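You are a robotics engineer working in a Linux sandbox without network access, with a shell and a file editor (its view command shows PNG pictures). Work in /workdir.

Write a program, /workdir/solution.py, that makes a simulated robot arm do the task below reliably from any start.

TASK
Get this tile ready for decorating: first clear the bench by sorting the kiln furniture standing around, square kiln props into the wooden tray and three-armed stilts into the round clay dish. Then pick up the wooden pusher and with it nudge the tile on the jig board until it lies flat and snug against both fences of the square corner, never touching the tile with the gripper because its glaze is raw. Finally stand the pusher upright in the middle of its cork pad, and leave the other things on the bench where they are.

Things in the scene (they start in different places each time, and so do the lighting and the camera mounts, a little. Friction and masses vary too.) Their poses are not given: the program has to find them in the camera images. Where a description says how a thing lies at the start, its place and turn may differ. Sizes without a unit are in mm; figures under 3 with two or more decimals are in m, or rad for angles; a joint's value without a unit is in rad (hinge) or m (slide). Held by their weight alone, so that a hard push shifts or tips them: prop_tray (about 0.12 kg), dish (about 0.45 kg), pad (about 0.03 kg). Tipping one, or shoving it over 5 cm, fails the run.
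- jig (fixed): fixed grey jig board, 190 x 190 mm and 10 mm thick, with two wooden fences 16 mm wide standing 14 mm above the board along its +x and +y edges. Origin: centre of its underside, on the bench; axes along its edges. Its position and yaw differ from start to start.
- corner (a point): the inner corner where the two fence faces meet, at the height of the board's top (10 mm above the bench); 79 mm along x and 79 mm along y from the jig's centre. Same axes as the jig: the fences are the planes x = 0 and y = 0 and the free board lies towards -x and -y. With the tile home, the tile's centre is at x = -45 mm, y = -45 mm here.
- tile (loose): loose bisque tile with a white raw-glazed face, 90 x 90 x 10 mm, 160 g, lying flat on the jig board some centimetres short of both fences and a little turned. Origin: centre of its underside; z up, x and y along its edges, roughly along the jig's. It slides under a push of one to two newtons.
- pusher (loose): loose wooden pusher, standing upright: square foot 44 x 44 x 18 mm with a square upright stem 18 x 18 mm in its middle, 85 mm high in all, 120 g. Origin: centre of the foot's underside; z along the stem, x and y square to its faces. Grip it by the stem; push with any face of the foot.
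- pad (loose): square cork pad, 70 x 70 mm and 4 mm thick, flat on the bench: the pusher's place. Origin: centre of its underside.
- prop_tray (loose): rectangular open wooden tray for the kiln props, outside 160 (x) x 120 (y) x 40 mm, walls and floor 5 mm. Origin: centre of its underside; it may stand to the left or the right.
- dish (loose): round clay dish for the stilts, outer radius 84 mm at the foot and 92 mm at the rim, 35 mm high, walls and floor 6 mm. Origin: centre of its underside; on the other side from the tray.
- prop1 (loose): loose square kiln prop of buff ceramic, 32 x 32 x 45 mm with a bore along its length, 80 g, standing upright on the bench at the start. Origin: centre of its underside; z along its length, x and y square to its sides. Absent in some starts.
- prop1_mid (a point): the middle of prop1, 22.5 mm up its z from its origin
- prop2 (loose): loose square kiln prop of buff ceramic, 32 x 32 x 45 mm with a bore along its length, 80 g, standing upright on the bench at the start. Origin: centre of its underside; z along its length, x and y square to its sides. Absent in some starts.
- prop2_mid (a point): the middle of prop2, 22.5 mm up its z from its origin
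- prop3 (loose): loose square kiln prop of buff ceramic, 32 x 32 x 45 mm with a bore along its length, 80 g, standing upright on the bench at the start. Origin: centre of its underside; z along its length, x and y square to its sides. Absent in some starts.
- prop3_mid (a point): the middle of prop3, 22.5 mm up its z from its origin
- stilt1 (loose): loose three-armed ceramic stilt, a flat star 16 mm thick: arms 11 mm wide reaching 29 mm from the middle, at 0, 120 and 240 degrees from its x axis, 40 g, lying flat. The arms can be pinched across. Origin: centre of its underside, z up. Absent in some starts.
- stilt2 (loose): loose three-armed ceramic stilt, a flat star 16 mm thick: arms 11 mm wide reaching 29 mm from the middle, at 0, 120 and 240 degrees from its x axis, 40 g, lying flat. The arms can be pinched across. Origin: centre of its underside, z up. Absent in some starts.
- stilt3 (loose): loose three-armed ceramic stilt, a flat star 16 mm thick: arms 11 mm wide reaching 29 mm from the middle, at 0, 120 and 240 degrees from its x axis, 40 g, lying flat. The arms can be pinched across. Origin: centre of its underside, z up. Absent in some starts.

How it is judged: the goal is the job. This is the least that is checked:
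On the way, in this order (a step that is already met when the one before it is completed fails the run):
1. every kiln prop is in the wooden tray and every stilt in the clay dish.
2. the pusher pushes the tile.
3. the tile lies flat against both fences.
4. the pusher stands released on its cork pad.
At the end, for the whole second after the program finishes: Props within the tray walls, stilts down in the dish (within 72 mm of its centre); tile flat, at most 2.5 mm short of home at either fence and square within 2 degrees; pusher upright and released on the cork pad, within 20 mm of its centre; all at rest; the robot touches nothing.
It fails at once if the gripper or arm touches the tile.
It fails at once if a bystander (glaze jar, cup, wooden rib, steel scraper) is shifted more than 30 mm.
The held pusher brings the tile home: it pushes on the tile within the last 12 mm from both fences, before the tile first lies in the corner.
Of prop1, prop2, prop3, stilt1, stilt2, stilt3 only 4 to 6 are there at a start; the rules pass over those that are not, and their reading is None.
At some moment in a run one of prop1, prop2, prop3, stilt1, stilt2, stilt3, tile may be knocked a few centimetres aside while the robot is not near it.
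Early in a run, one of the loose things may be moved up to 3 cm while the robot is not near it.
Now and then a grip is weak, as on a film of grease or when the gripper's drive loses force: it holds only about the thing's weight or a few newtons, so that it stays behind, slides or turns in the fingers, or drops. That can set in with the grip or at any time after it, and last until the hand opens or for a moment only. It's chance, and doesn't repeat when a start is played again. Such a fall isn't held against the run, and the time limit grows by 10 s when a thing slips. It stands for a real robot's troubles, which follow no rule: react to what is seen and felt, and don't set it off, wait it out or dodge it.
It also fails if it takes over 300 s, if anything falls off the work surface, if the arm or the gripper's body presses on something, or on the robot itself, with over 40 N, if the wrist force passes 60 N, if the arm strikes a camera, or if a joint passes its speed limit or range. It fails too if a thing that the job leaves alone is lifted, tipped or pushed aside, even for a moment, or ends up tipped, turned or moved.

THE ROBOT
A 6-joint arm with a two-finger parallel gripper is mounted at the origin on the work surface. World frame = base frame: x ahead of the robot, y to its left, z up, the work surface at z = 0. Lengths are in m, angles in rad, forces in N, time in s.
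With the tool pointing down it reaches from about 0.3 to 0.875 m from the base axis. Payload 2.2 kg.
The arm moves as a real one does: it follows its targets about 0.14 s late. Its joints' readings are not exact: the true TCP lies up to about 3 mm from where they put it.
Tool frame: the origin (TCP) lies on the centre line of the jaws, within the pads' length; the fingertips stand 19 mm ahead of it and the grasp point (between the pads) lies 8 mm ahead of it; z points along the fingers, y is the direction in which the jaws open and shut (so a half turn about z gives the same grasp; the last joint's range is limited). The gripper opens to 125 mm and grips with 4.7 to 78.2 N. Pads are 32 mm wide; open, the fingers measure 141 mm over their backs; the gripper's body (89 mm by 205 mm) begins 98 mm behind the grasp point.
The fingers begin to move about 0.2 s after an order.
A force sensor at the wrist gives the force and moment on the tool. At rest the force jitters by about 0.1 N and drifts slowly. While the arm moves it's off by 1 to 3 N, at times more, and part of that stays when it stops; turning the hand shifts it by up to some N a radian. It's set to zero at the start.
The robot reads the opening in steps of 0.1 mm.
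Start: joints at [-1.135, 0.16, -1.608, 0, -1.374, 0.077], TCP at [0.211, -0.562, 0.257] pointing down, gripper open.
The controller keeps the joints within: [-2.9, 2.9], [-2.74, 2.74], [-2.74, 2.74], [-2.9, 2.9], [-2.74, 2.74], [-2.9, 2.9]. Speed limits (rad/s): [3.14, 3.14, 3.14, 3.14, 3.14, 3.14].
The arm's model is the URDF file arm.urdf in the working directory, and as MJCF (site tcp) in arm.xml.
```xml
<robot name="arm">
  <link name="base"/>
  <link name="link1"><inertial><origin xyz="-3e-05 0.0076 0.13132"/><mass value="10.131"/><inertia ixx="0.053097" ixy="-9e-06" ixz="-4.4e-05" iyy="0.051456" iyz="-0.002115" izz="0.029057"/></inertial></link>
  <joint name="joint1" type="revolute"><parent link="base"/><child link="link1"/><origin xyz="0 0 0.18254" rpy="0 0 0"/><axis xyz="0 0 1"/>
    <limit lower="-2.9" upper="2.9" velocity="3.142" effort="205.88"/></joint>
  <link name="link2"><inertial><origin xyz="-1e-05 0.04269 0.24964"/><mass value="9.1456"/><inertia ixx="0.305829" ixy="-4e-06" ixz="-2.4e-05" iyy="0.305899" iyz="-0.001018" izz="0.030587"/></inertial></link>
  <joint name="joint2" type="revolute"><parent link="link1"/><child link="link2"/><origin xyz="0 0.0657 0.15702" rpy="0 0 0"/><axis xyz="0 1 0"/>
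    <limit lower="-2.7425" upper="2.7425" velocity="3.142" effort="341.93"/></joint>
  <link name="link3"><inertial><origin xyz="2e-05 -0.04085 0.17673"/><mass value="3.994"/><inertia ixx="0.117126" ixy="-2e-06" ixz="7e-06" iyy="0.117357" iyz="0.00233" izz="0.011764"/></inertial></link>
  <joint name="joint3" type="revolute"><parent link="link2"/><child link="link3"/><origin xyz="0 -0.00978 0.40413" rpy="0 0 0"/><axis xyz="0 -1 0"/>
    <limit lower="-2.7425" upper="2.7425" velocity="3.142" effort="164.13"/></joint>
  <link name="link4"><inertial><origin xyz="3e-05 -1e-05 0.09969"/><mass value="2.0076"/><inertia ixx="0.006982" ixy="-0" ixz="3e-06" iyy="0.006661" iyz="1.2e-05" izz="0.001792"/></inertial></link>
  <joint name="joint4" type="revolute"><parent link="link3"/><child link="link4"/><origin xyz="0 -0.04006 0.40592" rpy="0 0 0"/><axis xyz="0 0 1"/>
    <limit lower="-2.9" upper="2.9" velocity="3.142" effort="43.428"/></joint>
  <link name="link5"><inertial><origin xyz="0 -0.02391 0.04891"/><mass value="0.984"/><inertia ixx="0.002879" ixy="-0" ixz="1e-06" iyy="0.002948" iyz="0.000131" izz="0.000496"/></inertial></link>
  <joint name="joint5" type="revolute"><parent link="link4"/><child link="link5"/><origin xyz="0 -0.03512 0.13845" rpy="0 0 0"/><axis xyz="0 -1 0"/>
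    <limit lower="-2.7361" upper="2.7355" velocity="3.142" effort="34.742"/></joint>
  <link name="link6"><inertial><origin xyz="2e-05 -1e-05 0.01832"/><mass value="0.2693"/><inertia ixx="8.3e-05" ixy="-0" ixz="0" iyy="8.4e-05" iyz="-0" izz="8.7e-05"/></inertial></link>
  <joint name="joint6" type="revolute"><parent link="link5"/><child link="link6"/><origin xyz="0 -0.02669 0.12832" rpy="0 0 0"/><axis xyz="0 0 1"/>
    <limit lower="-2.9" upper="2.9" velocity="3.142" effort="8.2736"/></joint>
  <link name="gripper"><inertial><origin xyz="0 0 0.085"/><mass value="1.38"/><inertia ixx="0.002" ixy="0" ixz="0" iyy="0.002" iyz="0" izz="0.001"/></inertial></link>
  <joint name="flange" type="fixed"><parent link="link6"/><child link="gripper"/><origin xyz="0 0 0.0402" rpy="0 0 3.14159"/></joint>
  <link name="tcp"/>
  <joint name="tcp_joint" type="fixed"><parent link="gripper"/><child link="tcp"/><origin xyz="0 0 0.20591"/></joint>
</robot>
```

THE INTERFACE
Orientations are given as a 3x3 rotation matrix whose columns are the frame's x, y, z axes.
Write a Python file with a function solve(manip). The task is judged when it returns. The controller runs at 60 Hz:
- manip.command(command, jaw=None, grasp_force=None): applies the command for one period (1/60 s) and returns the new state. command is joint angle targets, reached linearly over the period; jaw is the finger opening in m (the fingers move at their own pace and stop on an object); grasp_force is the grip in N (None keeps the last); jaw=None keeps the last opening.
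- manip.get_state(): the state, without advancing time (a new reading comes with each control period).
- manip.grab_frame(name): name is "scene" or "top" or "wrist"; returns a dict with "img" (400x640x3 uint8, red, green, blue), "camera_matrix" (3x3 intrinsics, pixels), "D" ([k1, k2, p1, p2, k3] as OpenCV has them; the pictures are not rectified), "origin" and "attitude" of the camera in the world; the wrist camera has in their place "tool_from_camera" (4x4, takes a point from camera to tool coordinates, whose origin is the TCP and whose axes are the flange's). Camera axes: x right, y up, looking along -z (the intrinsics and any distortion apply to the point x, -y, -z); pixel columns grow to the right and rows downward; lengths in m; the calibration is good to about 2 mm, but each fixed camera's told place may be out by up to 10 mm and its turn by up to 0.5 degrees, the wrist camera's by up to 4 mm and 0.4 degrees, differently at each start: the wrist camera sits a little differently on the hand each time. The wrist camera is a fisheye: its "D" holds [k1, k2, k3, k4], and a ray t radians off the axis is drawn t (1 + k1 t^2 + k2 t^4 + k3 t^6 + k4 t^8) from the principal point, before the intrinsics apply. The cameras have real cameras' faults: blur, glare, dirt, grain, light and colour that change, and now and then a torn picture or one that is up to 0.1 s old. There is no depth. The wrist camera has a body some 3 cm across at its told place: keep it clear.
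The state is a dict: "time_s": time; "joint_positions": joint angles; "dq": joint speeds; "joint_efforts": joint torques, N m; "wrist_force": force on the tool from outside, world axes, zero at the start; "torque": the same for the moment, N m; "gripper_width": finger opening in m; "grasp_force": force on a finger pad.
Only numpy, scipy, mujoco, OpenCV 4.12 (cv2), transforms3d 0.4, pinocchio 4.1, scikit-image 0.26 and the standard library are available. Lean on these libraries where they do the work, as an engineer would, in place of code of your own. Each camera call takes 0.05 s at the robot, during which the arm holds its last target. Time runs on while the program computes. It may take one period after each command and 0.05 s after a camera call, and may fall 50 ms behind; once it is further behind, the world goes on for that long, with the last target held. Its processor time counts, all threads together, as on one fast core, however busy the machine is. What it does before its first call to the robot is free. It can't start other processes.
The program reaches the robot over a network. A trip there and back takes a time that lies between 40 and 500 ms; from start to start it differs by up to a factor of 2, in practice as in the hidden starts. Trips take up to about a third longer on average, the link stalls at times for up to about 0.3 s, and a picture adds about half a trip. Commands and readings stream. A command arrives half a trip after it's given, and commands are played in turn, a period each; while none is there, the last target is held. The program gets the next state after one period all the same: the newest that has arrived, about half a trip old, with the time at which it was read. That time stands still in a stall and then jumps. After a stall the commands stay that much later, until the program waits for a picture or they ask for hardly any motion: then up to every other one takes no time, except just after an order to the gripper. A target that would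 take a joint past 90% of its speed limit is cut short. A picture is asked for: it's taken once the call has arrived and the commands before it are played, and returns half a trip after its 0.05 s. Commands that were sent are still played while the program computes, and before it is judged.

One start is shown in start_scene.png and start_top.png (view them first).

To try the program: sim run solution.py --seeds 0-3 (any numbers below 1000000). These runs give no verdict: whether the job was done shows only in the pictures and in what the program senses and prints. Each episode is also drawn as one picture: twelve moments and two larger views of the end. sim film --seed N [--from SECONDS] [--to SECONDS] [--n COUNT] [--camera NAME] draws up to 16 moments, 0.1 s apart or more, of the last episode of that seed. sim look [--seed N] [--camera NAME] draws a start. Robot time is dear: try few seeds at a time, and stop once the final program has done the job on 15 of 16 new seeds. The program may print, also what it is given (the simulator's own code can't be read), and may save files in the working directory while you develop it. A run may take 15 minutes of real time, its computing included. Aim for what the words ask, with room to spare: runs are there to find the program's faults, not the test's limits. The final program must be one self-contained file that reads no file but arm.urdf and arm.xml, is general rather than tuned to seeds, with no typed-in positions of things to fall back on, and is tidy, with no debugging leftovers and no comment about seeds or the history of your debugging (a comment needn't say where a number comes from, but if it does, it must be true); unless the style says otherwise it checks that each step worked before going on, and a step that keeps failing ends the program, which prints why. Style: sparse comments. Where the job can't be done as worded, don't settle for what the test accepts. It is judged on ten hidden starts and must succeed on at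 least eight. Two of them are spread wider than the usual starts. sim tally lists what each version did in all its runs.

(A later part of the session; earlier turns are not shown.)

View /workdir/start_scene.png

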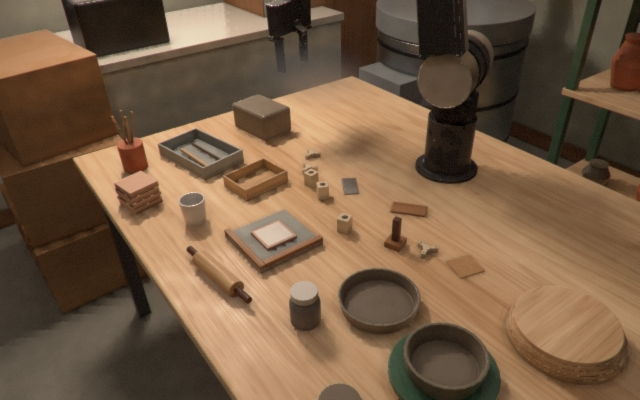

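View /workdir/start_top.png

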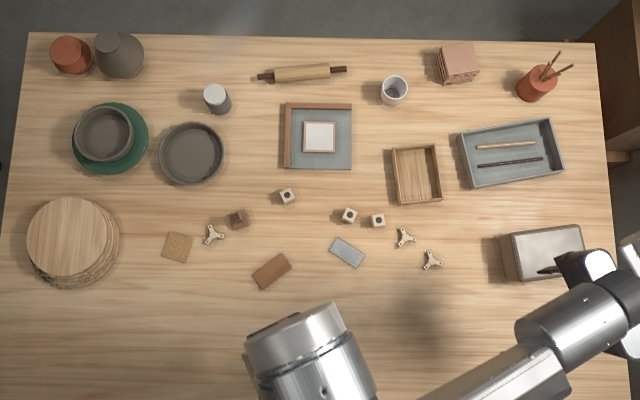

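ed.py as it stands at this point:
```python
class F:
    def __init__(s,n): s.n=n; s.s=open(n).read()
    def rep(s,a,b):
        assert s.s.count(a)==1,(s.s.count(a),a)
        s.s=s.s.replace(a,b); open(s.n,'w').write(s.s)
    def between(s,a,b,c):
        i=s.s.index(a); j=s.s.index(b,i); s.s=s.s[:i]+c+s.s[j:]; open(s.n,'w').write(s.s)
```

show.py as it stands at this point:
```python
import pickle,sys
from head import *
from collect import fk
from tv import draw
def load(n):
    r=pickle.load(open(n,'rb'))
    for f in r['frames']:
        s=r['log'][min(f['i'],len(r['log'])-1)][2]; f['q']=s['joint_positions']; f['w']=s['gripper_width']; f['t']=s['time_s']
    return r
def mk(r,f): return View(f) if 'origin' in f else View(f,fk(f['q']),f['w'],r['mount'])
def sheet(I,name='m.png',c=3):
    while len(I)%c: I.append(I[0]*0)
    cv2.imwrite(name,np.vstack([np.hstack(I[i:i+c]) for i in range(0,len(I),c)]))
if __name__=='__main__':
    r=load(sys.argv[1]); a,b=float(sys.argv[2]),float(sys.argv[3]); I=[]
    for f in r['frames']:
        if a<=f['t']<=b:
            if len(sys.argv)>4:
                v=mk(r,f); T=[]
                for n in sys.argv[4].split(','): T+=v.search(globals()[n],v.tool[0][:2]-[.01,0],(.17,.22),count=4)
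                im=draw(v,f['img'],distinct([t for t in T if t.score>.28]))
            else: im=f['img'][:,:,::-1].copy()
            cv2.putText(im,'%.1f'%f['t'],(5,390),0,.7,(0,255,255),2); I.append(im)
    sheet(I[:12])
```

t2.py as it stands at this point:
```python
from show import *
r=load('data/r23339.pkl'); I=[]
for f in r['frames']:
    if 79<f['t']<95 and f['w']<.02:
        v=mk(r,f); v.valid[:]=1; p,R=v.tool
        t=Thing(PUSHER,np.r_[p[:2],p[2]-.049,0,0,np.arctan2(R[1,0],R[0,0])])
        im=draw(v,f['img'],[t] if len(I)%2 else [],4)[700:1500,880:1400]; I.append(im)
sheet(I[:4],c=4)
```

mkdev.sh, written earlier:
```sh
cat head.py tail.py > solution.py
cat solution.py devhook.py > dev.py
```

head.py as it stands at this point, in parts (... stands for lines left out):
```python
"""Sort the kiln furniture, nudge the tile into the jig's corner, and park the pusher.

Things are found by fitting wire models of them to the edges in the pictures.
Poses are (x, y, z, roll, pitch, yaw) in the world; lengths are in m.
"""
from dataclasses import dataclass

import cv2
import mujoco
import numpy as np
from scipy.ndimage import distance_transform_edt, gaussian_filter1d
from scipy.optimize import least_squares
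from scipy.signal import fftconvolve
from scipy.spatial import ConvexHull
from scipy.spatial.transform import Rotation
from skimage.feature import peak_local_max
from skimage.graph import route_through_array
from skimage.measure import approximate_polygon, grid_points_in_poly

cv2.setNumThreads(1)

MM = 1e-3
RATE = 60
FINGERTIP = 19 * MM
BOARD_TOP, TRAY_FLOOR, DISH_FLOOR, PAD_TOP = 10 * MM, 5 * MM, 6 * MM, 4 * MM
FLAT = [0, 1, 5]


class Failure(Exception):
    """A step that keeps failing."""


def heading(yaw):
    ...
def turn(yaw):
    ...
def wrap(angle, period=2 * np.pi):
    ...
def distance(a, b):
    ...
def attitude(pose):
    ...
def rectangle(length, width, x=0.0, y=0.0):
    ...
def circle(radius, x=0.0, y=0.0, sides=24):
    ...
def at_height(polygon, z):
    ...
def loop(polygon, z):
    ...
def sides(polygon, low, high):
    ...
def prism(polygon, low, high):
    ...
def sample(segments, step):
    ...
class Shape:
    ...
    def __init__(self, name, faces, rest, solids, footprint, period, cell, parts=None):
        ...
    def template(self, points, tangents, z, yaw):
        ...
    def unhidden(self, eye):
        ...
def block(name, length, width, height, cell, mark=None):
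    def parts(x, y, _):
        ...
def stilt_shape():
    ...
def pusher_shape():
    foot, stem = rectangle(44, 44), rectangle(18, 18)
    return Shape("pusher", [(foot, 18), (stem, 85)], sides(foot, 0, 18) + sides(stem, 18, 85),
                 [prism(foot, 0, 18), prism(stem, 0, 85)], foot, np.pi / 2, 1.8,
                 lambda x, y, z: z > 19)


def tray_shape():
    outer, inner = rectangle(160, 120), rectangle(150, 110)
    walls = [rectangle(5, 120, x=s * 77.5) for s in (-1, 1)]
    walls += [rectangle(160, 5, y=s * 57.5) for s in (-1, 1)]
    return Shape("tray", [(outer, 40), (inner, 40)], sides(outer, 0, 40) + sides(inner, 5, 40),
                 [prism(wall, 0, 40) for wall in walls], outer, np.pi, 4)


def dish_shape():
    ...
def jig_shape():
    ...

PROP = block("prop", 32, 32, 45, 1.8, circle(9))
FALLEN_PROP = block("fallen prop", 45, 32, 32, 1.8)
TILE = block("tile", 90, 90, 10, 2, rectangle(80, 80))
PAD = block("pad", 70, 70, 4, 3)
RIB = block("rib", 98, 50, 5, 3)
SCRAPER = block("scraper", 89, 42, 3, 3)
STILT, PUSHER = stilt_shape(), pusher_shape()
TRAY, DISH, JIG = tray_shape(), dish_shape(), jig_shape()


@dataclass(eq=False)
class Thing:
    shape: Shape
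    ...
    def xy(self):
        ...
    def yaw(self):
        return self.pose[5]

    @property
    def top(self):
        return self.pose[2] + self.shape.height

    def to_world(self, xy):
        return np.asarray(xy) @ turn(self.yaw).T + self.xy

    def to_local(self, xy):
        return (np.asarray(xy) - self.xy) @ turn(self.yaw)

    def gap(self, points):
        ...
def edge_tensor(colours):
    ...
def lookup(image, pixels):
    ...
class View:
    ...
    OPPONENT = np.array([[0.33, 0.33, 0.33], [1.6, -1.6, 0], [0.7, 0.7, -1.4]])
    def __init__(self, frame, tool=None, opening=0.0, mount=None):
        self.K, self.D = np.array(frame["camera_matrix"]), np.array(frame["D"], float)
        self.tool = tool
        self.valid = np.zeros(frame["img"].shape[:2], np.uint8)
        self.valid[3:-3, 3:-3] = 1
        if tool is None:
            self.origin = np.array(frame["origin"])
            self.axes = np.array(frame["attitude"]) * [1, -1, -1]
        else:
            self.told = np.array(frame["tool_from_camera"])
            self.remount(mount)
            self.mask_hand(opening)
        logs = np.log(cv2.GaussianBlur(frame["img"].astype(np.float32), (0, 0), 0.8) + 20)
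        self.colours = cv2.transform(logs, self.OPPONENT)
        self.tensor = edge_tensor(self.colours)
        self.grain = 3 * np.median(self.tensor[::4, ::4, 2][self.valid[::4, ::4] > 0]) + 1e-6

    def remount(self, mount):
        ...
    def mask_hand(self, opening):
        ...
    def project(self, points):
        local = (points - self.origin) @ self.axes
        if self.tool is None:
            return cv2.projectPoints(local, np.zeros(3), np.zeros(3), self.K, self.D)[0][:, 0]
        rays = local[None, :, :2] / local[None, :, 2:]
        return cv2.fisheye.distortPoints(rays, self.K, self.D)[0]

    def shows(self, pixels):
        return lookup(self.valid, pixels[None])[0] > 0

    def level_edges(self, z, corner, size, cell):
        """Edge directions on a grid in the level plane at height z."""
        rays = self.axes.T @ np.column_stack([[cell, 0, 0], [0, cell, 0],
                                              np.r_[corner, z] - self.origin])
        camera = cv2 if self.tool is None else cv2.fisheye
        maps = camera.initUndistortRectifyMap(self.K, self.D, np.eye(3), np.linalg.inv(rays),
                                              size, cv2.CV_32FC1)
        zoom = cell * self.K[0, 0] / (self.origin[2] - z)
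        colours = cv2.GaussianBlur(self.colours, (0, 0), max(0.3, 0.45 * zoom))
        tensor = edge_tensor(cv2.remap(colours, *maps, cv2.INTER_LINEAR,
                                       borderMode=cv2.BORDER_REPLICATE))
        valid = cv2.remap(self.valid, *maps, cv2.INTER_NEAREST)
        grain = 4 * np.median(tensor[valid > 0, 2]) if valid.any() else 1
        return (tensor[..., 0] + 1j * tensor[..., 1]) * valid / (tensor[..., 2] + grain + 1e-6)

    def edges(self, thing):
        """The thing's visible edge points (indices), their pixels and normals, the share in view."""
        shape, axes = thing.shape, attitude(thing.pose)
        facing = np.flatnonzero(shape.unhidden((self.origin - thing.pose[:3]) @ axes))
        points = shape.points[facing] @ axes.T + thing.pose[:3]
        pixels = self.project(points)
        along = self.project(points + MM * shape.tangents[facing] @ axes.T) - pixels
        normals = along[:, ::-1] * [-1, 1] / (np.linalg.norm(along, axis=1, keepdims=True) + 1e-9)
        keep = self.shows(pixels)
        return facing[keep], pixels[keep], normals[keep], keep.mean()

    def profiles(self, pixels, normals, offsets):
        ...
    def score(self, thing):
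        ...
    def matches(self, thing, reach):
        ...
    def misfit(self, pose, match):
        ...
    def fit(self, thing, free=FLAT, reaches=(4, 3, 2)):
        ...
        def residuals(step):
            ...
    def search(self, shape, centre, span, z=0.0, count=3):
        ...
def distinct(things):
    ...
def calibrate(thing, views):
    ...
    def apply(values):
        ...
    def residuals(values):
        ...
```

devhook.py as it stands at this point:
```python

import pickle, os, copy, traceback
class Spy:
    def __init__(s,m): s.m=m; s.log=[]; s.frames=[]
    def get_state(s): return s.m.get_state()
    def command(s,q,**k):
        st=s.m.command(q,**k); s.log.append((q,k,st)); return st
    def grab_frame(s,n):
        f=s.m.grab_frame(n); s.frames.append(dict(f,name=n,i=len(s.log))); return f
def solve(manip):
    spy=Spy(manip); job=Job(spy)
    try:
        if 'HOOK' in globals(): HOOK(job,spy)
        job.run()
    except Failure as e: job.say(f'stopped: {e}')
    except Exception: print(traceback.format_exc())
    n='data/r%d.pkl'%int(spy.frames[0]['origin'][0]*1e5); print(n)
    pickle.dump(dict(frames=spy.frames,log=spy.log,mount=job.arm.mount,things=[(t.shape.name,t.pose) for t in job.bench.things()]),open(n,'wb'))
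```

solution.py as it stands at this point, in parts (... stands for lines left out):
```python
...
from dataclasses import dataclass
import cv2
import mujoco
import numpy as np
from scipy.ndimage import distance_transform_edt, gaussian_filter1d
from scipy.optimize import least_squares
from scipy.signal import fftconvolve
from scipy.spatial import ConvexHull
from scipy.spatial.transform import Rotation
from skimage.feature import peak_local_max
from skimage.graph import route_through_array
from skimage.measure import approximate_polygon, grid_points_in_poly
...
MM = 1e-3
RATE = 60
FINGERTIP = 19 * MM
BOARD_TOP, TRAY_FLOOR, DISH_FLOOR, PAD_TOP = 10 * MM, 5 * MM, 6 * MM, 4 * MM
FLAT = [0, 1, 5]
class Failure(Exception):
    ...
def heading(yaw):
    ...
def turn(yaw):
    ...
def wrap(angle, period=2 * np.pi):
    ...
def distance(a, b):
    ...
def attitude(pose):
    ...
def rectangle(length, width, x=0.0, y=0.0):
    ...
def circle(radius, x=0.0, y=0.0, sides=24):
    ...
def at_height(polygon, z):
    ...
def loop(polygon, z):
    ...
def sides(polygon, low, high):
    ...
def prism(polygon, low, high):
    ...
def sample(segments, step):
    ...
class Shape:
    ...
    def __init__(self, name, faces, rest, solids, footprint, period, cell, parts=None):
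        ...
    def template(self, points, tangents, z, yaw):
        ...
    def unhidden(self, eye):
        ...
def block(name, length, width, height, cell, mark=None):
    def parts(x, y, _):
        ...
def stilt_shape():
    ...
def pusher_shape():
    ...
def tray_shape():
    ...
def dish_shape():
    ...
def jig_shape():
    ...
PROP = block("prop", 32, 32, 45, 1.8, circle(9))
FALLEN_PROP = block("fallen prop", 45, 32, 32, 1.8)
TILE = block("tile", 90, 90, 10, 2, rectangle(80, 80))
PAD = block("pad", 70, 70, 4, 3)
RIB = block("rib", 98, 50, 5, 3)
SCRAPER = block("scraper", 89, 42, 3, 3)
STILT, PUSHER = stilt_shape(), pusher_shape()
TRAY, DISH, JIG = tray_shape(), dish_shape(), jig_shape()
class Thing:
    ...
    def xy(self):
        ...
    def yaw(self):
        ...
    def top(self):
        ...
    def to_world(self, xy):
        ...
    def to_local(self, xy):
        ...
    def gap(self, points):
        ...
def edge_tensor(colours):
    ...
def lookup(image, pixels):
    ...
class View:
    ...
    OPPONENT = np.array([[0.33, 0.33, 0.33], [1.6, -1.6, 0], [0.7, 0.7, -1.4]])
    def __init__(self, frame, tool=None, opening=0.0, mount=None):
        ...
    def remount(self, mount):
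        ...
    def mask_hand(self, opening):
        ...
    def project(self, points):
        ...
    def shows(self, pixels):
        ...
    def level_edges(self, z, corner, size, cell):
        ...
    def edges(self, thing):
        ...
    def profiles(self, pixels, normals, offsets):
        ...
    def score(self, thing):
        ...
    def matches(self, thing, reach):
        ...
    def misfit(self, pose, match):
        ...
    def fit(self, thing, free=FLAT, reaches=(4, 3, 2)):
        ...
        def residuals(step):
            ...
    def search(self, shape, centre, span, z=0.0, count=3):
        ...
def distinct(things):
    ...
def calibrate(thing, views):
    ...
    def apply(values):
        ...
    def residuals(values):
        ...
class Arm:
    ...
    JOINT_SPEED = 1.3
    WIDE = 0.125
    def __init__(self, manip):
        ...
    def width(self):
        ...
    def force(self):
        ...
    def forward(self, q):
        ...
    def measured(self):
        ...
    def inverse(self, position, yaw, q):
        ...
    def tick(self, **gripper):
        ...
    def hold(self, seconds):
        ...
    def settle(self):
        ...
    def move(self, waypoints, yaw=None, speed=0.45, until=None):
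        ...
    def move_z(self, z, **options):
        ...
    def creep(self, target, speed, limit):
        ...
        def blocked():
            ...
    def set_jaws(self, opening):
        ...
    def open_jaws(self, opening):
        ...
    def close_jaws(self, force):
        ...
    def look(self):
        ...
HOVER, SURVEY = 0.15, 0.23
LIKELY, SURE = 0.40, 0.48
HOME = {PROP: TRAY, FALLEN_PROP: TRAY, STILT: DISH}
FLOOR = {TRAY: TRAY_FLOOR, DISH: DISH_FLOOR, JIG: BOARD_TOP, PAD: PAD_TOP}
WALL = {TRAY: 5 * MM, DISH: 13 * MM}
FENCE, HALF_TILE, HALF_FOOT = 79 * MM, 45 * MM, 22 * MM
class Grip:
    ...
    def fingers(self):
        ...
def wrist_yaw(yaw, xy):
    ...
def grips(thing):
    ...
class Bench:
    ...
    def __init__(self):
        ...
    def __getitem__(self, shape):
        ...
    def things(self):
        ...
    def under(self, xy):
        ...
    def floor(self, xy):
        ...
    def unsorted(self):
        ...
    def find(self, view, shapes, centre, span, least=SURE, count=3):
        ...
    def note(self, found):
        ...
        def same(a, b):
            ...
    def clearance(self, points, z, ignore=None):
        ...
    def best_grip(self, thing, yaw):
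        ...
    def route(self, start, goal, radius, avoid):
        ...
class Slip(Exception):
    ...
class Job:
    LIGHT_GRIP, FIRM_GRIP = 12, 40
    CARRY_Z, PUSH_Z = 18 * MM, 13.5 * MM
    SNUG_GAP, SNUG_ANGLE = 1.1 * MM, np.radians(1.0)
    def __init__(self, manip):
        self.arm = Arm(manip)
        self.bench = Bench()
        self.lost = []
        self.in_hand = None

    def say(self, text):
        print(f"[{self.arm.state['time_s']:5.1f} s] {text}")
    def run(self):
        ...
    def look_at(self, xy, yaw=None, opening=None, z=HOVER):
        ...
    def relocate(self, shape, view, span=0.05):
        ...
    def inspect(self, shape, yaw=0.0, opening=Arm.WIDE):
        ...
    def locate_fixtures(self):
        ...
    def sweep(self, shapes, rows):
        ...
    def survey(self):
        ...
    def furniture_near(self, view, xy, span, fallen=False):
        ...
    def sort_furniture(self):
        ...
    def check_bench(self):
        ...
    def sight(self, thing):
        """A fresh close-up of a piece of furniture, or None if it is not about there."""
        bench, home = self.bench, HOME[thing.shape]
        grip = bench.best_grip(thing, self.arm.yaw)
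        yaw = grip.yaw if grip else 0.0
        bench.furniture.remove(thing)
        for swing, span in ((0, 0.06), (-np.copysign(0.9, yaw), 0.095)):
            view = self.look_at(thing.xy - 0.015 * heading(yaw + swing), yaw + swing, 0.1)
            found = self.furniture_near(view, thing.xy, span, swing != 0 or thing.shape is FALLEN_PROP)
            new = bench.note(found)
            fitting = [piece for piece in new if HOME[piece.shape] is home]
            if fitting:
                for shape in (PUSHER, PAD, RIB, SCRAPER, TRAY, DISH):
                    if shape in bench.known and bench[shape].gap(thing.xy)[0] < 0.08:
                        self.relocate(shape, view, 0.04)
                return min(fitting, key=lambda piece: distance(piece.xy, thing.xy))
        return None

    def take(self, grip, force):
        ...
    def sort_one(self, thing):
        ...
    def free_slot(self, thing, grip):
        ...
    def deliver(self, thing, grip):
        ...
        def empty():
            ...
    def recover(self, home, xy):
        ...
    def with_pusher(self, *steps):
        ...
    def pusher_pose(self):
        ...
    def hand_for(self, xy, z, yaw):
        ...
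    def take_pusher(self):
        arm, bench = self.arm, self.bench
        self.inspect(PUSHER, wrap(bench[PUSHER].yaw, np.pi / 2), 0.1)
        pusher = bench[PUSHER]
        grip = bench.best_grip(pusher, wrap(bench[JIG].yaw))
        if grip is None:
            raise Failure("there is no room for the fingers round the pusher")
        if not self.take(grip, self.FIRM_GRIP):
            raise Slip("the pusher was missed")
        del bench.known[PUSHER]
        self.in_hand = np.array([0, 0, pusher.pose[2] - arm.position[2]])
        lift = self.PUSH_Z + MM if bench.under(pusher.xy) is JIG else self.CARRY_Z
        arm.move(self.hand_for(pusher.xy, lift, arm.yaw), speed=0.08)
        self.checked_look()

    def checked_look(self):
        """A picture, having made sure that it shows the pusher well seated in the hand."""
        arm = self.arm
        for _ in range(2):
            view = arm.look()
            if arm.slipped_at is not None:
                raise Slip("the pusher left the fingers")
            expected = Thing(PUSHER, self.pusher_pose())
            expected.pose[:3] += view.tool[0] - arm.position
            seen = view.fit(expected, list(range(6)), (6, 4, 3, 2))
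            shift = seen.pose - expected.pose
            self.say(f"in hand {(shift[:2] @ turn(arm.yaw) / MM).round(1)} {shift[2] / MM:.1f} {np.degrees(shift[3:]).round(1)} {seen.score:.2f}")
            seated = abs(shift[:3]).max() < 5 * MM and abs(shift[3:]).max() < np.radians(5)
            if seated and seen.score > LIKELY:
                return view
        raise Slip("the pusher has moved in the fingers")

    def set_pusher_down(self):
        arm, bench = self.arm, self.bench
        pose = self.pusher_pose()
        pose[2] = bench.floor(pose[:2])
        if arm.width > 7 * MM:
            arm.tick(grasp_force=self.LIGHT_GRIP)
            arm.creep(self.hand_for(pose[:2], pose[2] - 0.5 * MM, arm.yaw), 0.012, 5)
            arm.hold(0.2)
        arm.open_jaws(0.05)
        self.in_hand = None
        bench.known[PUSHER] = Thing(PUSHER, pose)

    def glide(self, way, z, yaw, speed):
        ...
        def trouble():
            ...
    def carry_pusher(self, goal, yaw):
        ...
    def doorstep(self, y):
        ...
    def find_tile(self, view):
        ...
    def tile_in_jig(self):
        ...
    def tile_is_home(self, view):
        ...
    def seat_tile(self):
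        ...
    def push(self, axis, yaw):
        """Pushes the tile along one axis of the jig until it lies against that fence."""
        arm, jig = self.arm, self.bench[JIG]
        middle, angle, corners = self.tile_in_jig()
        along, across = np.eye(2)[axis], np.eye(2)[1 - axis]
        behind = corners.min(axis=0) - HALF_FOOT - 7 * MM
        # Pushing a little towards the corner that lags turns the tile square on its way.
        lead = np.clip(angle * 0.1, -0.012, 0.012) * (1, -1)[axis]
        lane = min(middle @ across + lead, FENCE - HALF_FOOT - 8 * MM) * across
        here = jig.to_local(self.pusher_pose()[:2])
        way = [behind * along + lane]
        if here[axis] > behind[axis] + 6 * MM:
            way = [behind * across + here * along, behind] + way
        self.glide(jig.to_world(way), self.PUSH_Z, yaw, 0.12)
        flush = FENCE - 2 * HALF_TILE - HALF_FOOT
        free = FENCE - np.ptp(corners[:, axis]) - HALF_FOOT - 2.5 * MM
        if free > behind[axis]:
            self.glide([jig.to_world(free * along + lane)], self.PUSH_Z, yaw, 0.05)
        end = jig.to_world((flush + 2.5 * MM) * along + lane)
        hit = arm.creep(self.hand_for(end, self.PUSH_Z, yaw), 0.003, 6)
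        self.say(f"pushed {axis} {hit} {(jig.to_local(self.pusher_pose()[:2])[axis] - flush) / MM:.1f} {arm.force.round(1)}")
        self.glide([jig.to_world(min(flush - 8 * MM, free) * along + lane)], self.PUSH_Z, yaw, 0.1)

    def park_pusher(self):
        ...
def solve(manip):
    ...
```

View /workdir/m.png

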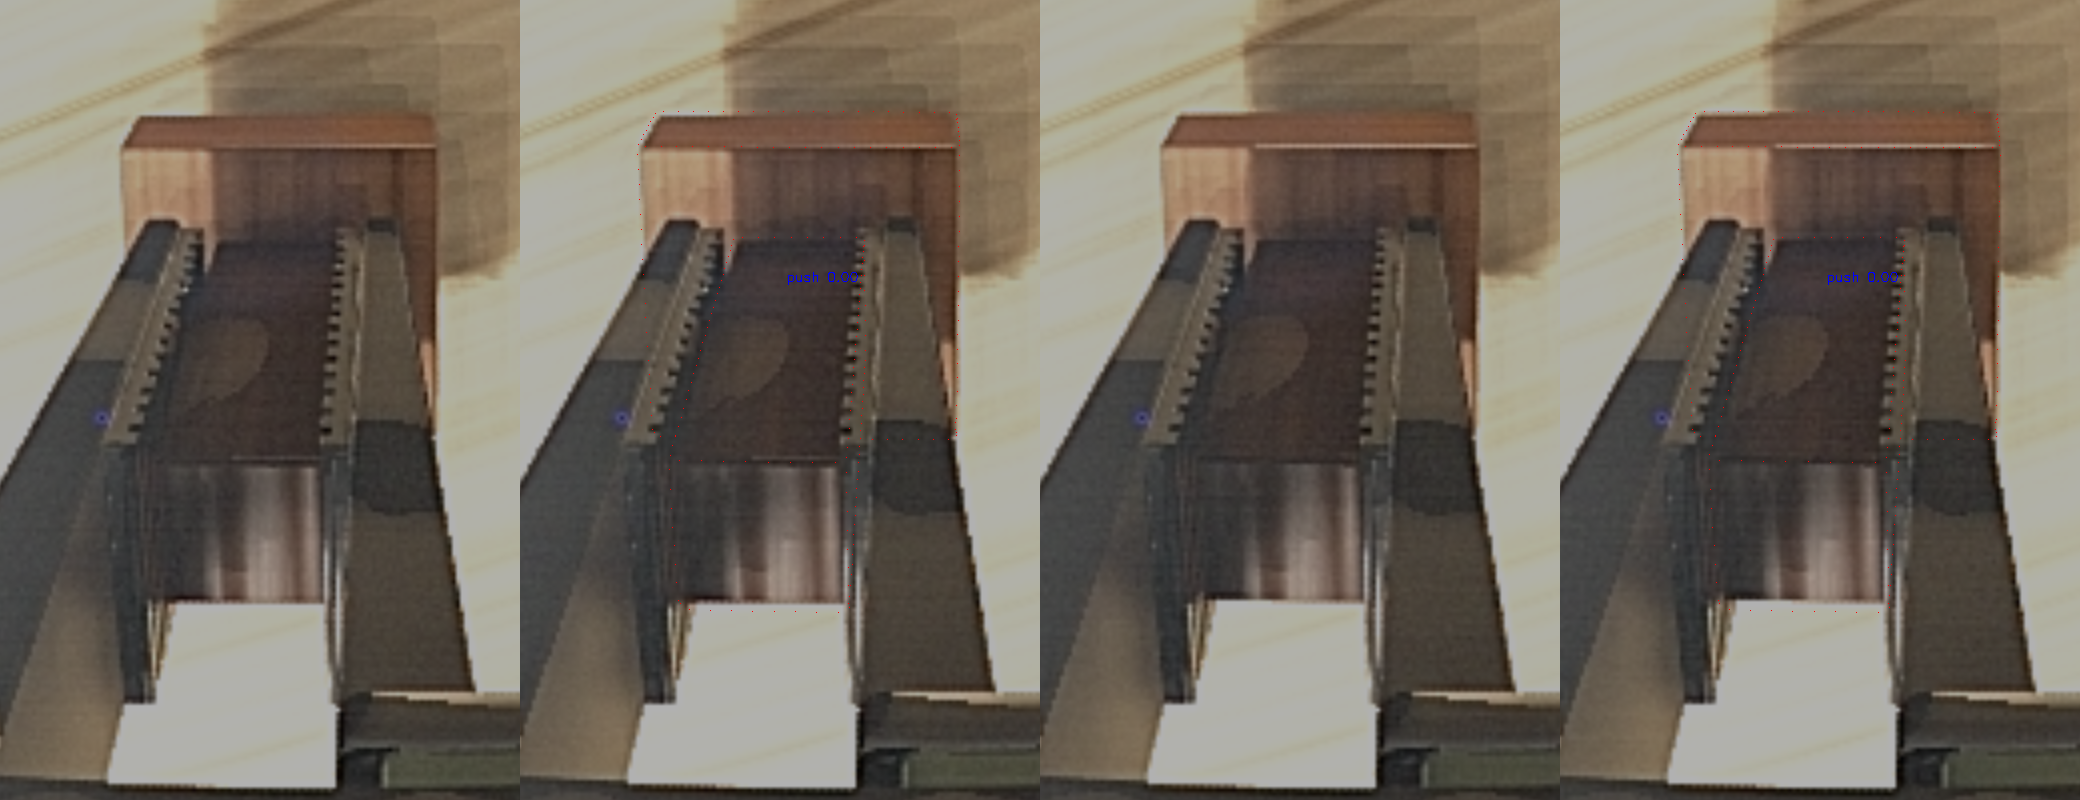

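```bash
cd /workdir; python - <<'E'
from ed import F
h=F('head.py'); t=F('tail.py')
h.rep('''def tray_shape''','''def held_pusher_shape():
    """The edges of the pusher that the wrist camera sees ahead of and between the fingers."""
    ends = [((22, -22, z), (22, 22, z)) for z in (0, 18)]
    ends += [((x, -6, z), (x, 6, z)) for x, z in ((9, 18), (-9, 85))]
    ends += [((22, y, 18), (x, y, z)) for y in (-22, 22) for x, z in ((22, 0), (10, 18))]
    return Shape("pusher", [(rectangle(18, 12), 85)], list(np.array(ends, float)), [],
                 rectangle(44, 44), 0, 1.8)


def tray_shape''')
h.rep("    ends += [((x, -6, z), (x, 6, z)) for x, z in ((9, 18), (-9, 85))]\n","    ends += [((9, -6, 18), (9, 6, 18))]\n")
h.rep("[(rectangle(18, 12), 85)]","[(rectangle(18, 17), 85)]")
h.rep("STILT, PUSHER = stilt_shape(), pusher_shape()","STILT, PUSHER, HELD_PUSHER = stilt_shape(), pusher_shape(), held_pusher_shape()")
h.rep("keep = self.shows(pixels)","keep = (lookup(self.valid, pixels[None])[0] > 0) | (shape is HELD_PUSHER)")
h.between("    def shows(","    def level_edges","")
t.rep("expected = Thing(PUSHER, self.pusher_pose())","expected = Thing(HELD_PUSHER, self.pusher_pose())")
t.rep("(flush + 2.5 * MM)","(flush + 5 * MM)")
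E
cat > t2.py <<'E'
from show import *
np.set_printoptions(precision=1,suppress=True)
r=load(sys.argv[1]); I=[]
for f in r['frames']:
    if .015<f['w']<.02:
        v=mk(r,f); p,R=v.tool; yaw=np.arctan2(R[1,0],R[0,0])
        for dz,pit in ((0,0),(.004,0),(.008,0),(.018,0),(0,.1),(0,-.1)):
            t=Thing(HELD_PUSHER,np.r_[p[:2]+heading(yaw)*-.045*pit,p[2]-.049+dz,0,pit,yaw]); s=v.fit(t,list(range(6)),(6,4,3,2)); d=s.pose-t.pose
            print(d[:2]@turn(yaw)*1e3,round(d[2]*1e3,1),np.degrees(d[3:]),round(s.score,2),end=' | ')
        print()
E
python t2.py data/r23339.pkl | head -5
```

```text
[-1.6 -0.1] -4.7 [-0.5 -0.4  0.9] 0.78 | [-1.  -0.3] -6.5 [-0.6 -0.5  1.2] 0.77 | [-0.1 -0.7] -8.2 [-0.8 -1.7  1.7] 0.63 | [-1.1  0.7] -2.9 [ 1.  -0.9  0.2] 0.3 | [0.  1.2] 3.0 [ 0.3  1.1 -3. ] 0.31 | [-2.  0.] -7.6 [-0.5 -3.9  0.3] 0.48 | 
[-1.7 -0.1] -5.2 [-0.5 -0.6  0.9] 0.81 | [-1.  -0.3] -6.6 [-0.5 -0.5  1.1] 0.79 | [-0.3 -0.6] -8.6 [-0.7 -1.2  1.5] 0.67 | [-1.1  0.6] -2.6 [0.9 0.5 0.4] 0.32 | [1.3 1.1] 8.5 [ 0.5  1.2 -2.1] 0.39 | [-2.   0.7] -8.0 [ 0.2 -3.9 -1.7] 0.44 | 
[-1.7 -0. ] -5.5 [-0.4 -0.7  0.3] 0.83 | [-1.  -0.2] -7.2 [-0.6 -0.5  0.5] 0.81 | [ 0.2 -0.8] -8.0 [-1.  -2.3  1.8] 0.63 | [-0.9  0.8] -2.6 [ 1.1 -1.7 -0.4] 0.28 | [2.7 0. ] 11.8 [0.2 1.7 0.7] 0.42 | [-1.9 -0.6] -7.5 [-1.1 -3.5  1.5] 0.52 | 
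[-1.5  0. ] -5.0 [-0.4 -0.5  0.2] 0.82 | [-0.9 -0.2] -6.8 [-0.5 -0.6  0.5] 0.8 | [ 0.  -0.6] -8.5 [-0.8 -1.8  0.9] 0.64 | [-1.2  0.6] -3.0 [ 0.9  0.1 -0.2] 0.33 | [ 1.8 -0.3] 8.7 [-0.1  0.9  1.2] 0.37 | [-1.9 -0.9] -6.4 [-1.3 -3.1  2.2] 0.52 | 
[-1.5 -0.2] -4.2 [-0.6 -0.2  0.7] 0.79 | [-0.9 -0.5] -6.2 [-0.7 -0.4  0.9] 0.78 | [-0.1 -0.8] -8.1 [-0.9 -1.2  1.2] 0.66 | [-0.8  0.5] -2.4 [ 0.9 -1.7  0.1] 0.28 | [0.4 1.7] 3.2 [ 0.6  1.6 -4.9] 0.41 | [-1.9 -0.1] -8.3 [-0.6 -5.5 -0.2] 0.5 |
```

```bash
cd /workdir; python - <<'E'
from ed import F
h=F('head.py'); t=F('tail.py')
h.rep('''np.log(cv2.GaussianBlur(frame["img"].astype(np.float32), (0, 0), 0.8) + 20)''','''cv2.GaussianBlur(np.log(frame["img"].astype(np.float32) + 20), (0, 0), 0.8)''')
h.rep("from dataclasses","from copy import copy\nfrom dataclasses")
h.rep('''    def to_world(self''','''    def edge_points(self):
        return self.shape.points @ attitude(self.pose).T + self.pose[:3]

    def to_world(self''')
h.rep("points = shape.points[facing] @ axes.T + thing.pose[:3]","points = thing.edge_points()[facing]")
h.rep("FLAT = [0, 1, 5]","FLAT, SPATIAL = [0, 1, 5], [0, 1, 2, 3, 4, 5]")
t.rep('''        lift = self.PUSH_Z''','''        view = arm.look()
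        self.seat = view, view.fit(Thing(HELD_PUSHER, self.pusher_pose()), SPATIAL, (6, 4, 3, 2, 2))
        self.say(f"seat {((self.seat[1].pose - self.pusher_pose()) / MM).round(1)} {self.seat[1].score:.2f}")
        lift = self.PUSH_Z''')
t.rep("        self.in_hand = None\n\n    def say","        self.in_hand = None\n        self.seat = None\n\n    def say")
t.between('''        """A picture, having made''','''        raise Slip("the pusher has moved in''','''        """A picture, having made sure that the pusher sits in the hand as it did when taken."""
        first, seated = self.seat
        for _ in range(2):
            view = self.arm.look()
            if self.arm.slipped_at is not None:
                raise Slip("the pusher left the fingers")
            same_place = copy(view)
            same_place.origin, same_place.axes = first.origin, first.axes
            seen = same_place.fit(seated, SPATIAL, (6, 4, 3, 2))
            shift = abs(first.project(seen.edge_points()) - first.project(seated.edge_points()))
            self.say(f"in hand {shift.max():.1f} {seen.score:.2f}")
            if shift.max() < 2.5 and seen.score > 0.6 * seated.score:
                return view
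''')
E
sh mkdev.sh; time sim run dev.py --seeds 1-2
```

```text
seed 1: ran (104.07 s, 4.37 s of it while the program computed)
  peaks (forces smoothed over 0.04 s; joint_speed as a share of its limit): {'wrist_N': 5.69, 'joint_speed': 0.42}
  printed:
    [ 12.0 s] mount [ 0.0013  0.0014 -0.0024  0.0004  0.0016 -0.0092] [0.87, 0.86, 0.86, 0.83]
    [ 21.2 s] seen: jig [0.609 0.012] 0.85, tray [0.509 0.296] 0.73, dish [ 0.505 -0.301] 0.81, tile [0.601 0.002] 0.88, scraper [ 0.266 -0.112] 0.90, rib [0.279 0.078] 0.82, pad [ 0.432 -0.08 ] 0.76, pusher [0.348 0.269] 0.72, stilt [ 0.367 -0.243] 0.78, stilt [0.426 0.023] 0.76, prop [ 0.418 -0.171] 0.75, prop [0.378 0.186] 0.73, prop [ 0.342 -0.33 ] 0.68, stilt [0.296 0.351] 0.68
    [ 23.1 s] prop [ 0.342 -0.329  0.     0.     0.     0.654] 0.75
    [ 25.2 s] width 32.2 of 32.0 force [0.2 1.  1.1] 11.84023529291153
    [ 33.3 s] prop is in the tray [(0.71, array([-0.0001,  0.0006]))]
    [ 34.7 s] prop [0.378 0.185 0.    0.    0.    0.292] 0.76
    [ 37.0 s] width 32.2 of 32.0 force [0.2 0.4 0.7] 11.82629719376564
    [ 42.7 s] prop is in the tray [(0.84, array([-0.0001, -0.0001]))]
    [ 44.4 s] stilt [0.256 0.409 0.    0.    0.    1.048] 0.68
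    [ 46.9 s] width 43.3 of 44.6 force [-0.4  0.4  2.5] 10.396773346358259
    [ 55.7 s] stilt is in the dish [(0.8, array([-0.0002,  0.0066]))]
    [ 57.1 s] stilt [ 0.366 -0.243  0.     0.     0.     1.833] 0.74
    [ 59.5 s] width 43.2 of 44.6 force [-0.1  0.3  2. ] 12.61698469597377
    [ 65.9 s] stilt is in the dish [(0.8, array([-0.0056, -0.004 ]))]
    [ 67.4 s] prop [ 0.417 -0.171  0.     0.     0.     1.072] 0.69
    [ 69.7 s] width 32.0 of 32.0 force [0.4 0.3 1.8] 12.000229954719543
    [ 77.0 s] prop is in the tray [(0.72, array([ 0.0008, -0.0001]))]
    [ 78.9 s] stilt [0.425 0.023 0.    0.    0.    1.876] 0.74
    [ 81.2 s] width 43.2 of 44.6 force [-0.2  1.   1.5] 13.892380175676635
    [ 88.3 s] stilt is in the dish [(0.8, array([-0.0068,  0.0033]))]
    [ 97.6 s] the bench is clear
    [101.0 s] width 17.8 of 18.0 force [-0.1  1.   1.1] 39.9978768825531
    [101.5 s] seat [-0.2 -0.4 -0.2  3.   5.5 26.3] 0.67
    Traceback (most recent call last):
      File "/workdir/dev.py", line 1197, in solve
        job.run()
        ~~~~~~~^^
      File "/workdir/dev.py", line 756, in run
        self.with_pusher(self.seat_tile, self.park_pusher)
        ~~~~~~~~~~~~~~~~^^^^^^^^^^^^^^^^^^^^^^^^^^^^^^^^^^
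      File "/workdir/dev.py", line 1009, in with_pusher
        self.take_pusher()
        ~~~~~~~~~~~~~~~~^^
      File "/workdir/dev.py", line 1045, in take_pusher
        self.checked_look()
        ~~~~~~~~~~~~~~~~~^^
      File "/workdir/dev.py", line 1054, in checked_look
        same_place = copy(view)
    TypeError: 'module' object is not callable. Did you mean: 'copy.copy(...)'?
    
    data/r21005.pkl
seed 2: ran (113.38 s, 4.58 s of it while the program computed)
  peaks (forces smoothed over 0.04 s; joint_speed as a share of its limit): {'wrist_N': 6.0, 'joint_speed': 0.43}
  printed:
    [ 12.0 s] mount [ 0.0035 -0.0034 -0.0032  0.0013 -0.0025 -0.0141] [0.85, 0.9, 0.91, 0.89]
    [ 21.4 s] seen: jig [ 0.631 -0.041] 0.80, tray [ 0.584 -0.3  ] 0.74, dish [0.598 0.336] 0.80, tile [ 0.629 -0.04 ] 0.94, scraper [ 0.283 -0.102] 0.89, rib [0.309 0.031] 0.77, pusher [0.366 0.244] 0.71, pad [0.488 0.075] 0.67, prop [ 0.46  -0.198] 0.83, stilt [ 0.457 -0.073] 0.78, stilt [0.484 0.205] 0.75, prop [ 0.398 -0.177] 0.75, stilt [ 0.341 -0.28 ] 0.73, prop [0.285 0.313] 0.60
    [ 22.8 s] stilt [ 0.34  -0.279  0.     0.     0.     1.758] 0.76
    [ 25.4 s] width 43.7 of 44.6 force [ 0.1 -0.2  0.4] 2.315338868647814
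    [ 26.1 s] the stilt slipped out of the hand
    [ 27.7 s] found it again stilt [ 0.337 -0.277  0.     0.     0.     1.764] 0.74
    [ 28.8 s] stilt [ 0.337 -0.276  0.     0.     0.     1.769] 0.77
    [ 31.1 s] width 43.2 of 44.6 force [-0.3  0.   1.9] 14.724517319247626
    [ 39.3 s] stilt is in the dish [(0.8, array([ 0.0003, -0.0065]))]
    [ 40.7 s] stilt [0.484 0.205 0.    0.    0.    0.405] 0.76
    [ 43.0 s] width 43.3 of 44.6 force [-0.5 -0.3  2. ] 10.516798549905388
    [ 50.2 s] stilt is in the dish [(0.81, array([-0.0056, -0.0031]))]
    [ 52.1 s] prop [ 0.285  0.312  0.     0.     0.    -0.078] 0.53
    [ 54.3 s] width 32.0 of 32.0 force [-0.5  0.   1. ] 11.98846310377121
    [ 62.2 s] prop is in the tray [(0.82, array([ 0.0001, -0.0005]))]
    [ 63.5 s] prop [ 0.459 -0.198  0.     0.     0.     1.436] 0.71
    [ 65.7 s] width 32.0 of 32.0 force [-0.5  0.4  0.7] 8.992820084095001
    [ 66.5 s] the prop slipped out of the hand
    [ 68.0 s] found it again prop [ 0.459 -0.197  0.     0.     0.     1.441] 0.75
    [ 69.0 s] prop [ 0.459 -0.197  0.     0.     0.     1.431] 0.73
    [ 71.2 s] width 32.0 of 32.0 force [-0.3 -0.2  1.7] 11.984800547361374
    [ 77.0 s] prop is in the tray [(0.7, array([ 0.0007, -0.0002]))]
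    [ 78.6 s] prop [ 0.397 -0.176  0.     0.     0.     1.17 ] 0.73
    [ 80.8 s] width 32.0 of 32.0 force [ 0.4 -0.2  1.2] 11.998626440763474
    [ 86.5 s] prop is in the tray [(0.69, array([0.0004, 0.0007]))]
    [ 88.2 s] stilt [ 0.456 -0.073  0.     0.     0.     1.163] 0.77
    [ 90.5 s] width 43.2 of 44.6 force [-0.1  0.5  1. ] 13.255801488190855
    [ 97.4 s] stilt is in the dish [(0.78, array([ 0.0066, -0.0032]))]
    [105.5 s] the bench is clear
    [110.4 s] width 17.8 of 18.0 force [-0.3  0.1  1. ] 39.99491035938263
    [110.9 s] seat [-1.7  0.2 -2.9 -3.9 -4.4 13.3] 0.61
    Traceback (most recent call last):
      File "/workdir/dev.py", line 1197, in solve
        job.run()
        ~~~~~~~^^
      File "/workdir/dev.py", line 756, in run
        self.with_pusher(self.seat_tile, self.park_pusher)
        ~~~~~~~~~~~~~~~~^^^^^^^^^^^^^^^^^^^^^^^^^^^^^^^^^^
      File "/workdir/dev.py", line 1009, in with_pusher
        self.take_pusher()
        ~~~~~~~~~~~~~~~~^^
      File "/workdir/dev.py", line 1045, in take_pusher
        self.checked_look()
        ~~~~~~~~~~~~~~~~~^^
      File "/workdir/dev.py", line 1054, in checked_look
        same_place = copy(view)
    TypeError: 'module' object is not callable. Did you mean: 'copy.copy(...)'?
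    
    data/r22483.pkl
seed 1 drawn, picture: /workdir/pics/film_8_1.png
seed 2 drawn, picture: /workdir/pics/film_8_2.png
2 run

real	1m33.778s
user	0m0.026s
sys	0m0.007s
```

```bash
cd /workdir; sed -i 's/import pickle, os, copy, traceback/import pickle, os, traceback/' devhook.py; sed -i 's/((0, 0.06), (-np.copysign(0.9, yaw), 0.095))/((0, 0.075), (-np.copysign(0.9, yaw), 0.12))/' tail.py; sh mkdev.sh; (cat dev.py; echo "def HOOK(job,spy): job.sort_furniture=lambda:None") > devp.py; time sim run devp.py --seeds 1-2
```

```text
seed 1: ran (62.17 s, 2.12 s of it while the program computed)
  peaks (forces smoothed over 0.04 s; joint_speed as a share of its limit): {'wrist_N': 7.96, 'joint_speed': 0.41}
  printed:
    [ 12.0 s] mount [ 0.0015  0.0013 -0.0024  0.0003  0.0007 -0.0089] [0.87, 0.86, 0.86, 0.83]
    [ 21.2 s] seen: jig [0.609 0.012] 0.85, tray [0.509 0.296] 0.73, dish [ 0.505 -0.301] 0.81, tile [0.601 0.002] 0.88, scraper [ 0.266 -0.112] 0.91, rib [0.279 0.078] 0.82, pad [ 0.432 -0.08 ] 0.75, pusher [0.348 0.269] 0.71, stilt [ 0.367 -0.243] 0.78, stilt [0.426 0.023] 0.75, prop [0.378 0.186] 0.73, prop [ 0.418 -0.171] 0.73, stilt [0.296 0.351] 0.68, prop [ 0.342 -0.33 ] 0.68
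    [ 26.1 s] width 17.8 of 18.0 force [0.4 0.8 1.4] 39.996355175971985
    [ 26.6 s] seat [-1.1 -0.3 -0.7  5.6  7.6 14.9] 0.71
    [ 27.6 s] in hand 0.4 0.70
    [ 33.0 s] in hand 0.7 0.67
    [ 33.0 s] tile: 42.8 and 41.2 mm short of the fences, turned -2.6 degrees 0.72 jig [ 0.1 -0.1  0.6] 0.50
    [ 39.2 s] pushed 0 True 4.7 [-6.3 -0.6  0.6]
    [ 40.1 s] in hand 0.7 0.67
    [ 40.1 s] tile: 1.4 and 40.3 mm short of the fences, turned -0.1 degrees 0.81 jig [-0.3 -0.7 -2.6] 0.85
    [ 45.4 s] pushed 1 True 2.3 [ 0.7 -6.3 -1.4]
    [ 46.3 s] in hand 0.5 0.60
    [ 46.3 s] tile: 2.0 and 1.1 mm short of the fences, turned -0.0 degrees 0.79 jig [ 0.3 -0.6 -2.4] 0.69
    [ 51.0 s] pushed 0 True 3.5 [-5.4 -0.9  0.8]
    [ 51.9 s] in hand 0.6 0.67
    [ 51.9 s] tile: 0.7 and -0.1 mm short of the fences, turned 0.3 degrees 0.76 jig [ 0.2 -0.5 -2.3] 0.83
    [ 55.4 s] in hand 0.8 0.68
    [ 59.3 s] the pusher stands 1.2 mm from the middle of its pad
    [ 60.8 s] tile: -0.3 and 0.5 mm short of the fences, turned -0.1 degrees 0.90 jig [0.2 0.  1.5] 0.84
    [ 60.8 s] done: furniture sorted, tile home, pusher on its pad
    data/r21005.pkl
seed 2: ran (91.39 s, 2.13 s of it while the program computed)
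  peaks (forces smoothed over 0.04 s; joint_speed as a share of its limit): {'wrist_N': 25.66, 'joint_speed': 0.87}
  printed:
    [ 12.1 s] mount [ 0.0039 -0.003  -0.0031  0.002  -0.0037 -0.013 ] [0.85, 0.9, 0.9, 0.89]
    [ 21.4 s] seen: jig [ 0.631 -0.041] 0.80, tray [ 0.584 -0.3  ] 0.74, dish [0.598 0.336] 0.80, tile [ 0.629 -0.04 ] 0.94, scraper [ 0.283 -0.102] 0.88, rib [0.309 0.031] 0.79, pusher [0.366 0.244] 0.71, pad [0.489 0.075] 0.69, prop [ 0.46  -0.198] 0.81, stilt [ 0.457 -0.073] 0.78, stilt [0.483 0.205] 0.75, prop [ 0.398 -0.177] 0.75, stilt [ 0.341 -0.28 ] 0.73, prop [0.284 0.313] 0.61
    [ 26.2 s] width 17.9 of 18.0 force [-0.  -0.2  2. ] 22.454330027103424
    [ 26.8 s] seat [-1.6  0.2 -2.6 -3.1 -2.3 10. ] 0.63
    [ 27.8 s] in hand 2.1 0.35
    [ 28.3 s] in hand 2.0 0.34
    [ 28.3 s] the pusher has moved in the fingers; taking it anew
    [ 33.2 s] width 17.9 of 18.0 force [-0.2  0.1  0.7] 24.420171082019806
    [ 33.6 s] seat [-1.7  0.3 -3.5 -0.5 -5.   5.4] 0.63
    [ 34.8 s] in hand 1.6 0.65
    [ 39.4 s] in hand 0.9 0.72
    [ 39.4 s] tile: 35.3 and 33.1 mm short of the fences, turned -12.6 degrees 0.69 jig [ 0.1  0.1 -0.5] 0.49
    [ 49.8 s] pushed 0 False 5.0 [-1.2  0.5  1. ]
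    [ 50.9 s] in hand 4.7 0.73
    [ 51.4 s] in hand 4.8 0.74
    [ 51.4 s] the pusher has moved in the fingers; taking it anew
    [ 56.0 s] width 17.8 of 18.0 force [0.1 0.1 0.1] 39.998624324798584
    [ 56.5 s] seat [-0.6  1.2 -2.5 26.2 -3.9 -1.7] 0.75
    [ 57.4 s] in hand 0.5 0.74
    [ 57.9 s] in hand 0.4 0.72
    [ 57.9 s] tile: 0.3 and 31.5 mm short of the fences, turned 0.9 degrees 0.93 jig [ 0.7  0.1 -0.6] 0.89
    [ 61.4 s] pushed 0 True 3.2 [-5.8  2.1 -0.5]
    [ 62.2 s] in hand 0.5 0.72
    [ 62.2 s] tile: 0.1 and 31.3 mm short of the fences, turned -0.2 degrees 0.93 jig [ 0.4  0.2 -0.3] 0.90
    [ 67.3 s] pushed 1 True 1.9 [-2.5 -5.8 -0.6]
    [ 68.1 s] in hand 0.7 0.73
    [ 68.1 s] tile: 1.5 and -2.0 mm short of the fences, turned -0.5 degrees 0.86 jig [-0.3 -0.5  4.8] 0.70
    [ 73.0 s] pushed 0 True 3.0 [-5.4  2.1  0.3]
    [ 73.8 s] in hand 0.4 0.73
    [ 73.8 s] tile: -0.2 and -0.4 mm short of the fences, turned -1.0 degrees 0.88 jig [ 0.3 -0.  -2.5] 0.93
    [ 77.3 s] pushed 0 True 3.5 [-5.9  1.9 -0. ]
    [ 78.2 s] in hand 0.4 0.73
    [ 78.2 s] tile: -0.1 and -0.4 mm short of the fences, turned -1.1 degrees 0.86 jig [ 0.2 -0.  -1.9] 0.93
    [ 81.8 s] pushed 0 True 3.7 [-6.1  2.1 -0.2]
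    [ 82.7 s] in hand 0.4 0.73
    [ 82.7 s] tile: -0.1 and -0.6 mm short of the fences, turned -0.9 degrees 0.86 jig [ 0.3  0.  -2.5] 0.92
    [ 85.7 s] in hand 0.8 0.67
    [ 89.5 s] the pusher stands 0.9 mm from the middle of its pad
    [ 90.0 s] stopped: the hand cannot reach [0.563 0.014 0.15 ]
    data/r22483.pkl
seed 1 drawn, picture: /workdir/pics/film_10_1.png
seed 2 drawn, picture: /workdir/pics/film_10_2.png
2 run

real	1m18.561s
user	0m0.029s
sys	0m0.003s
```

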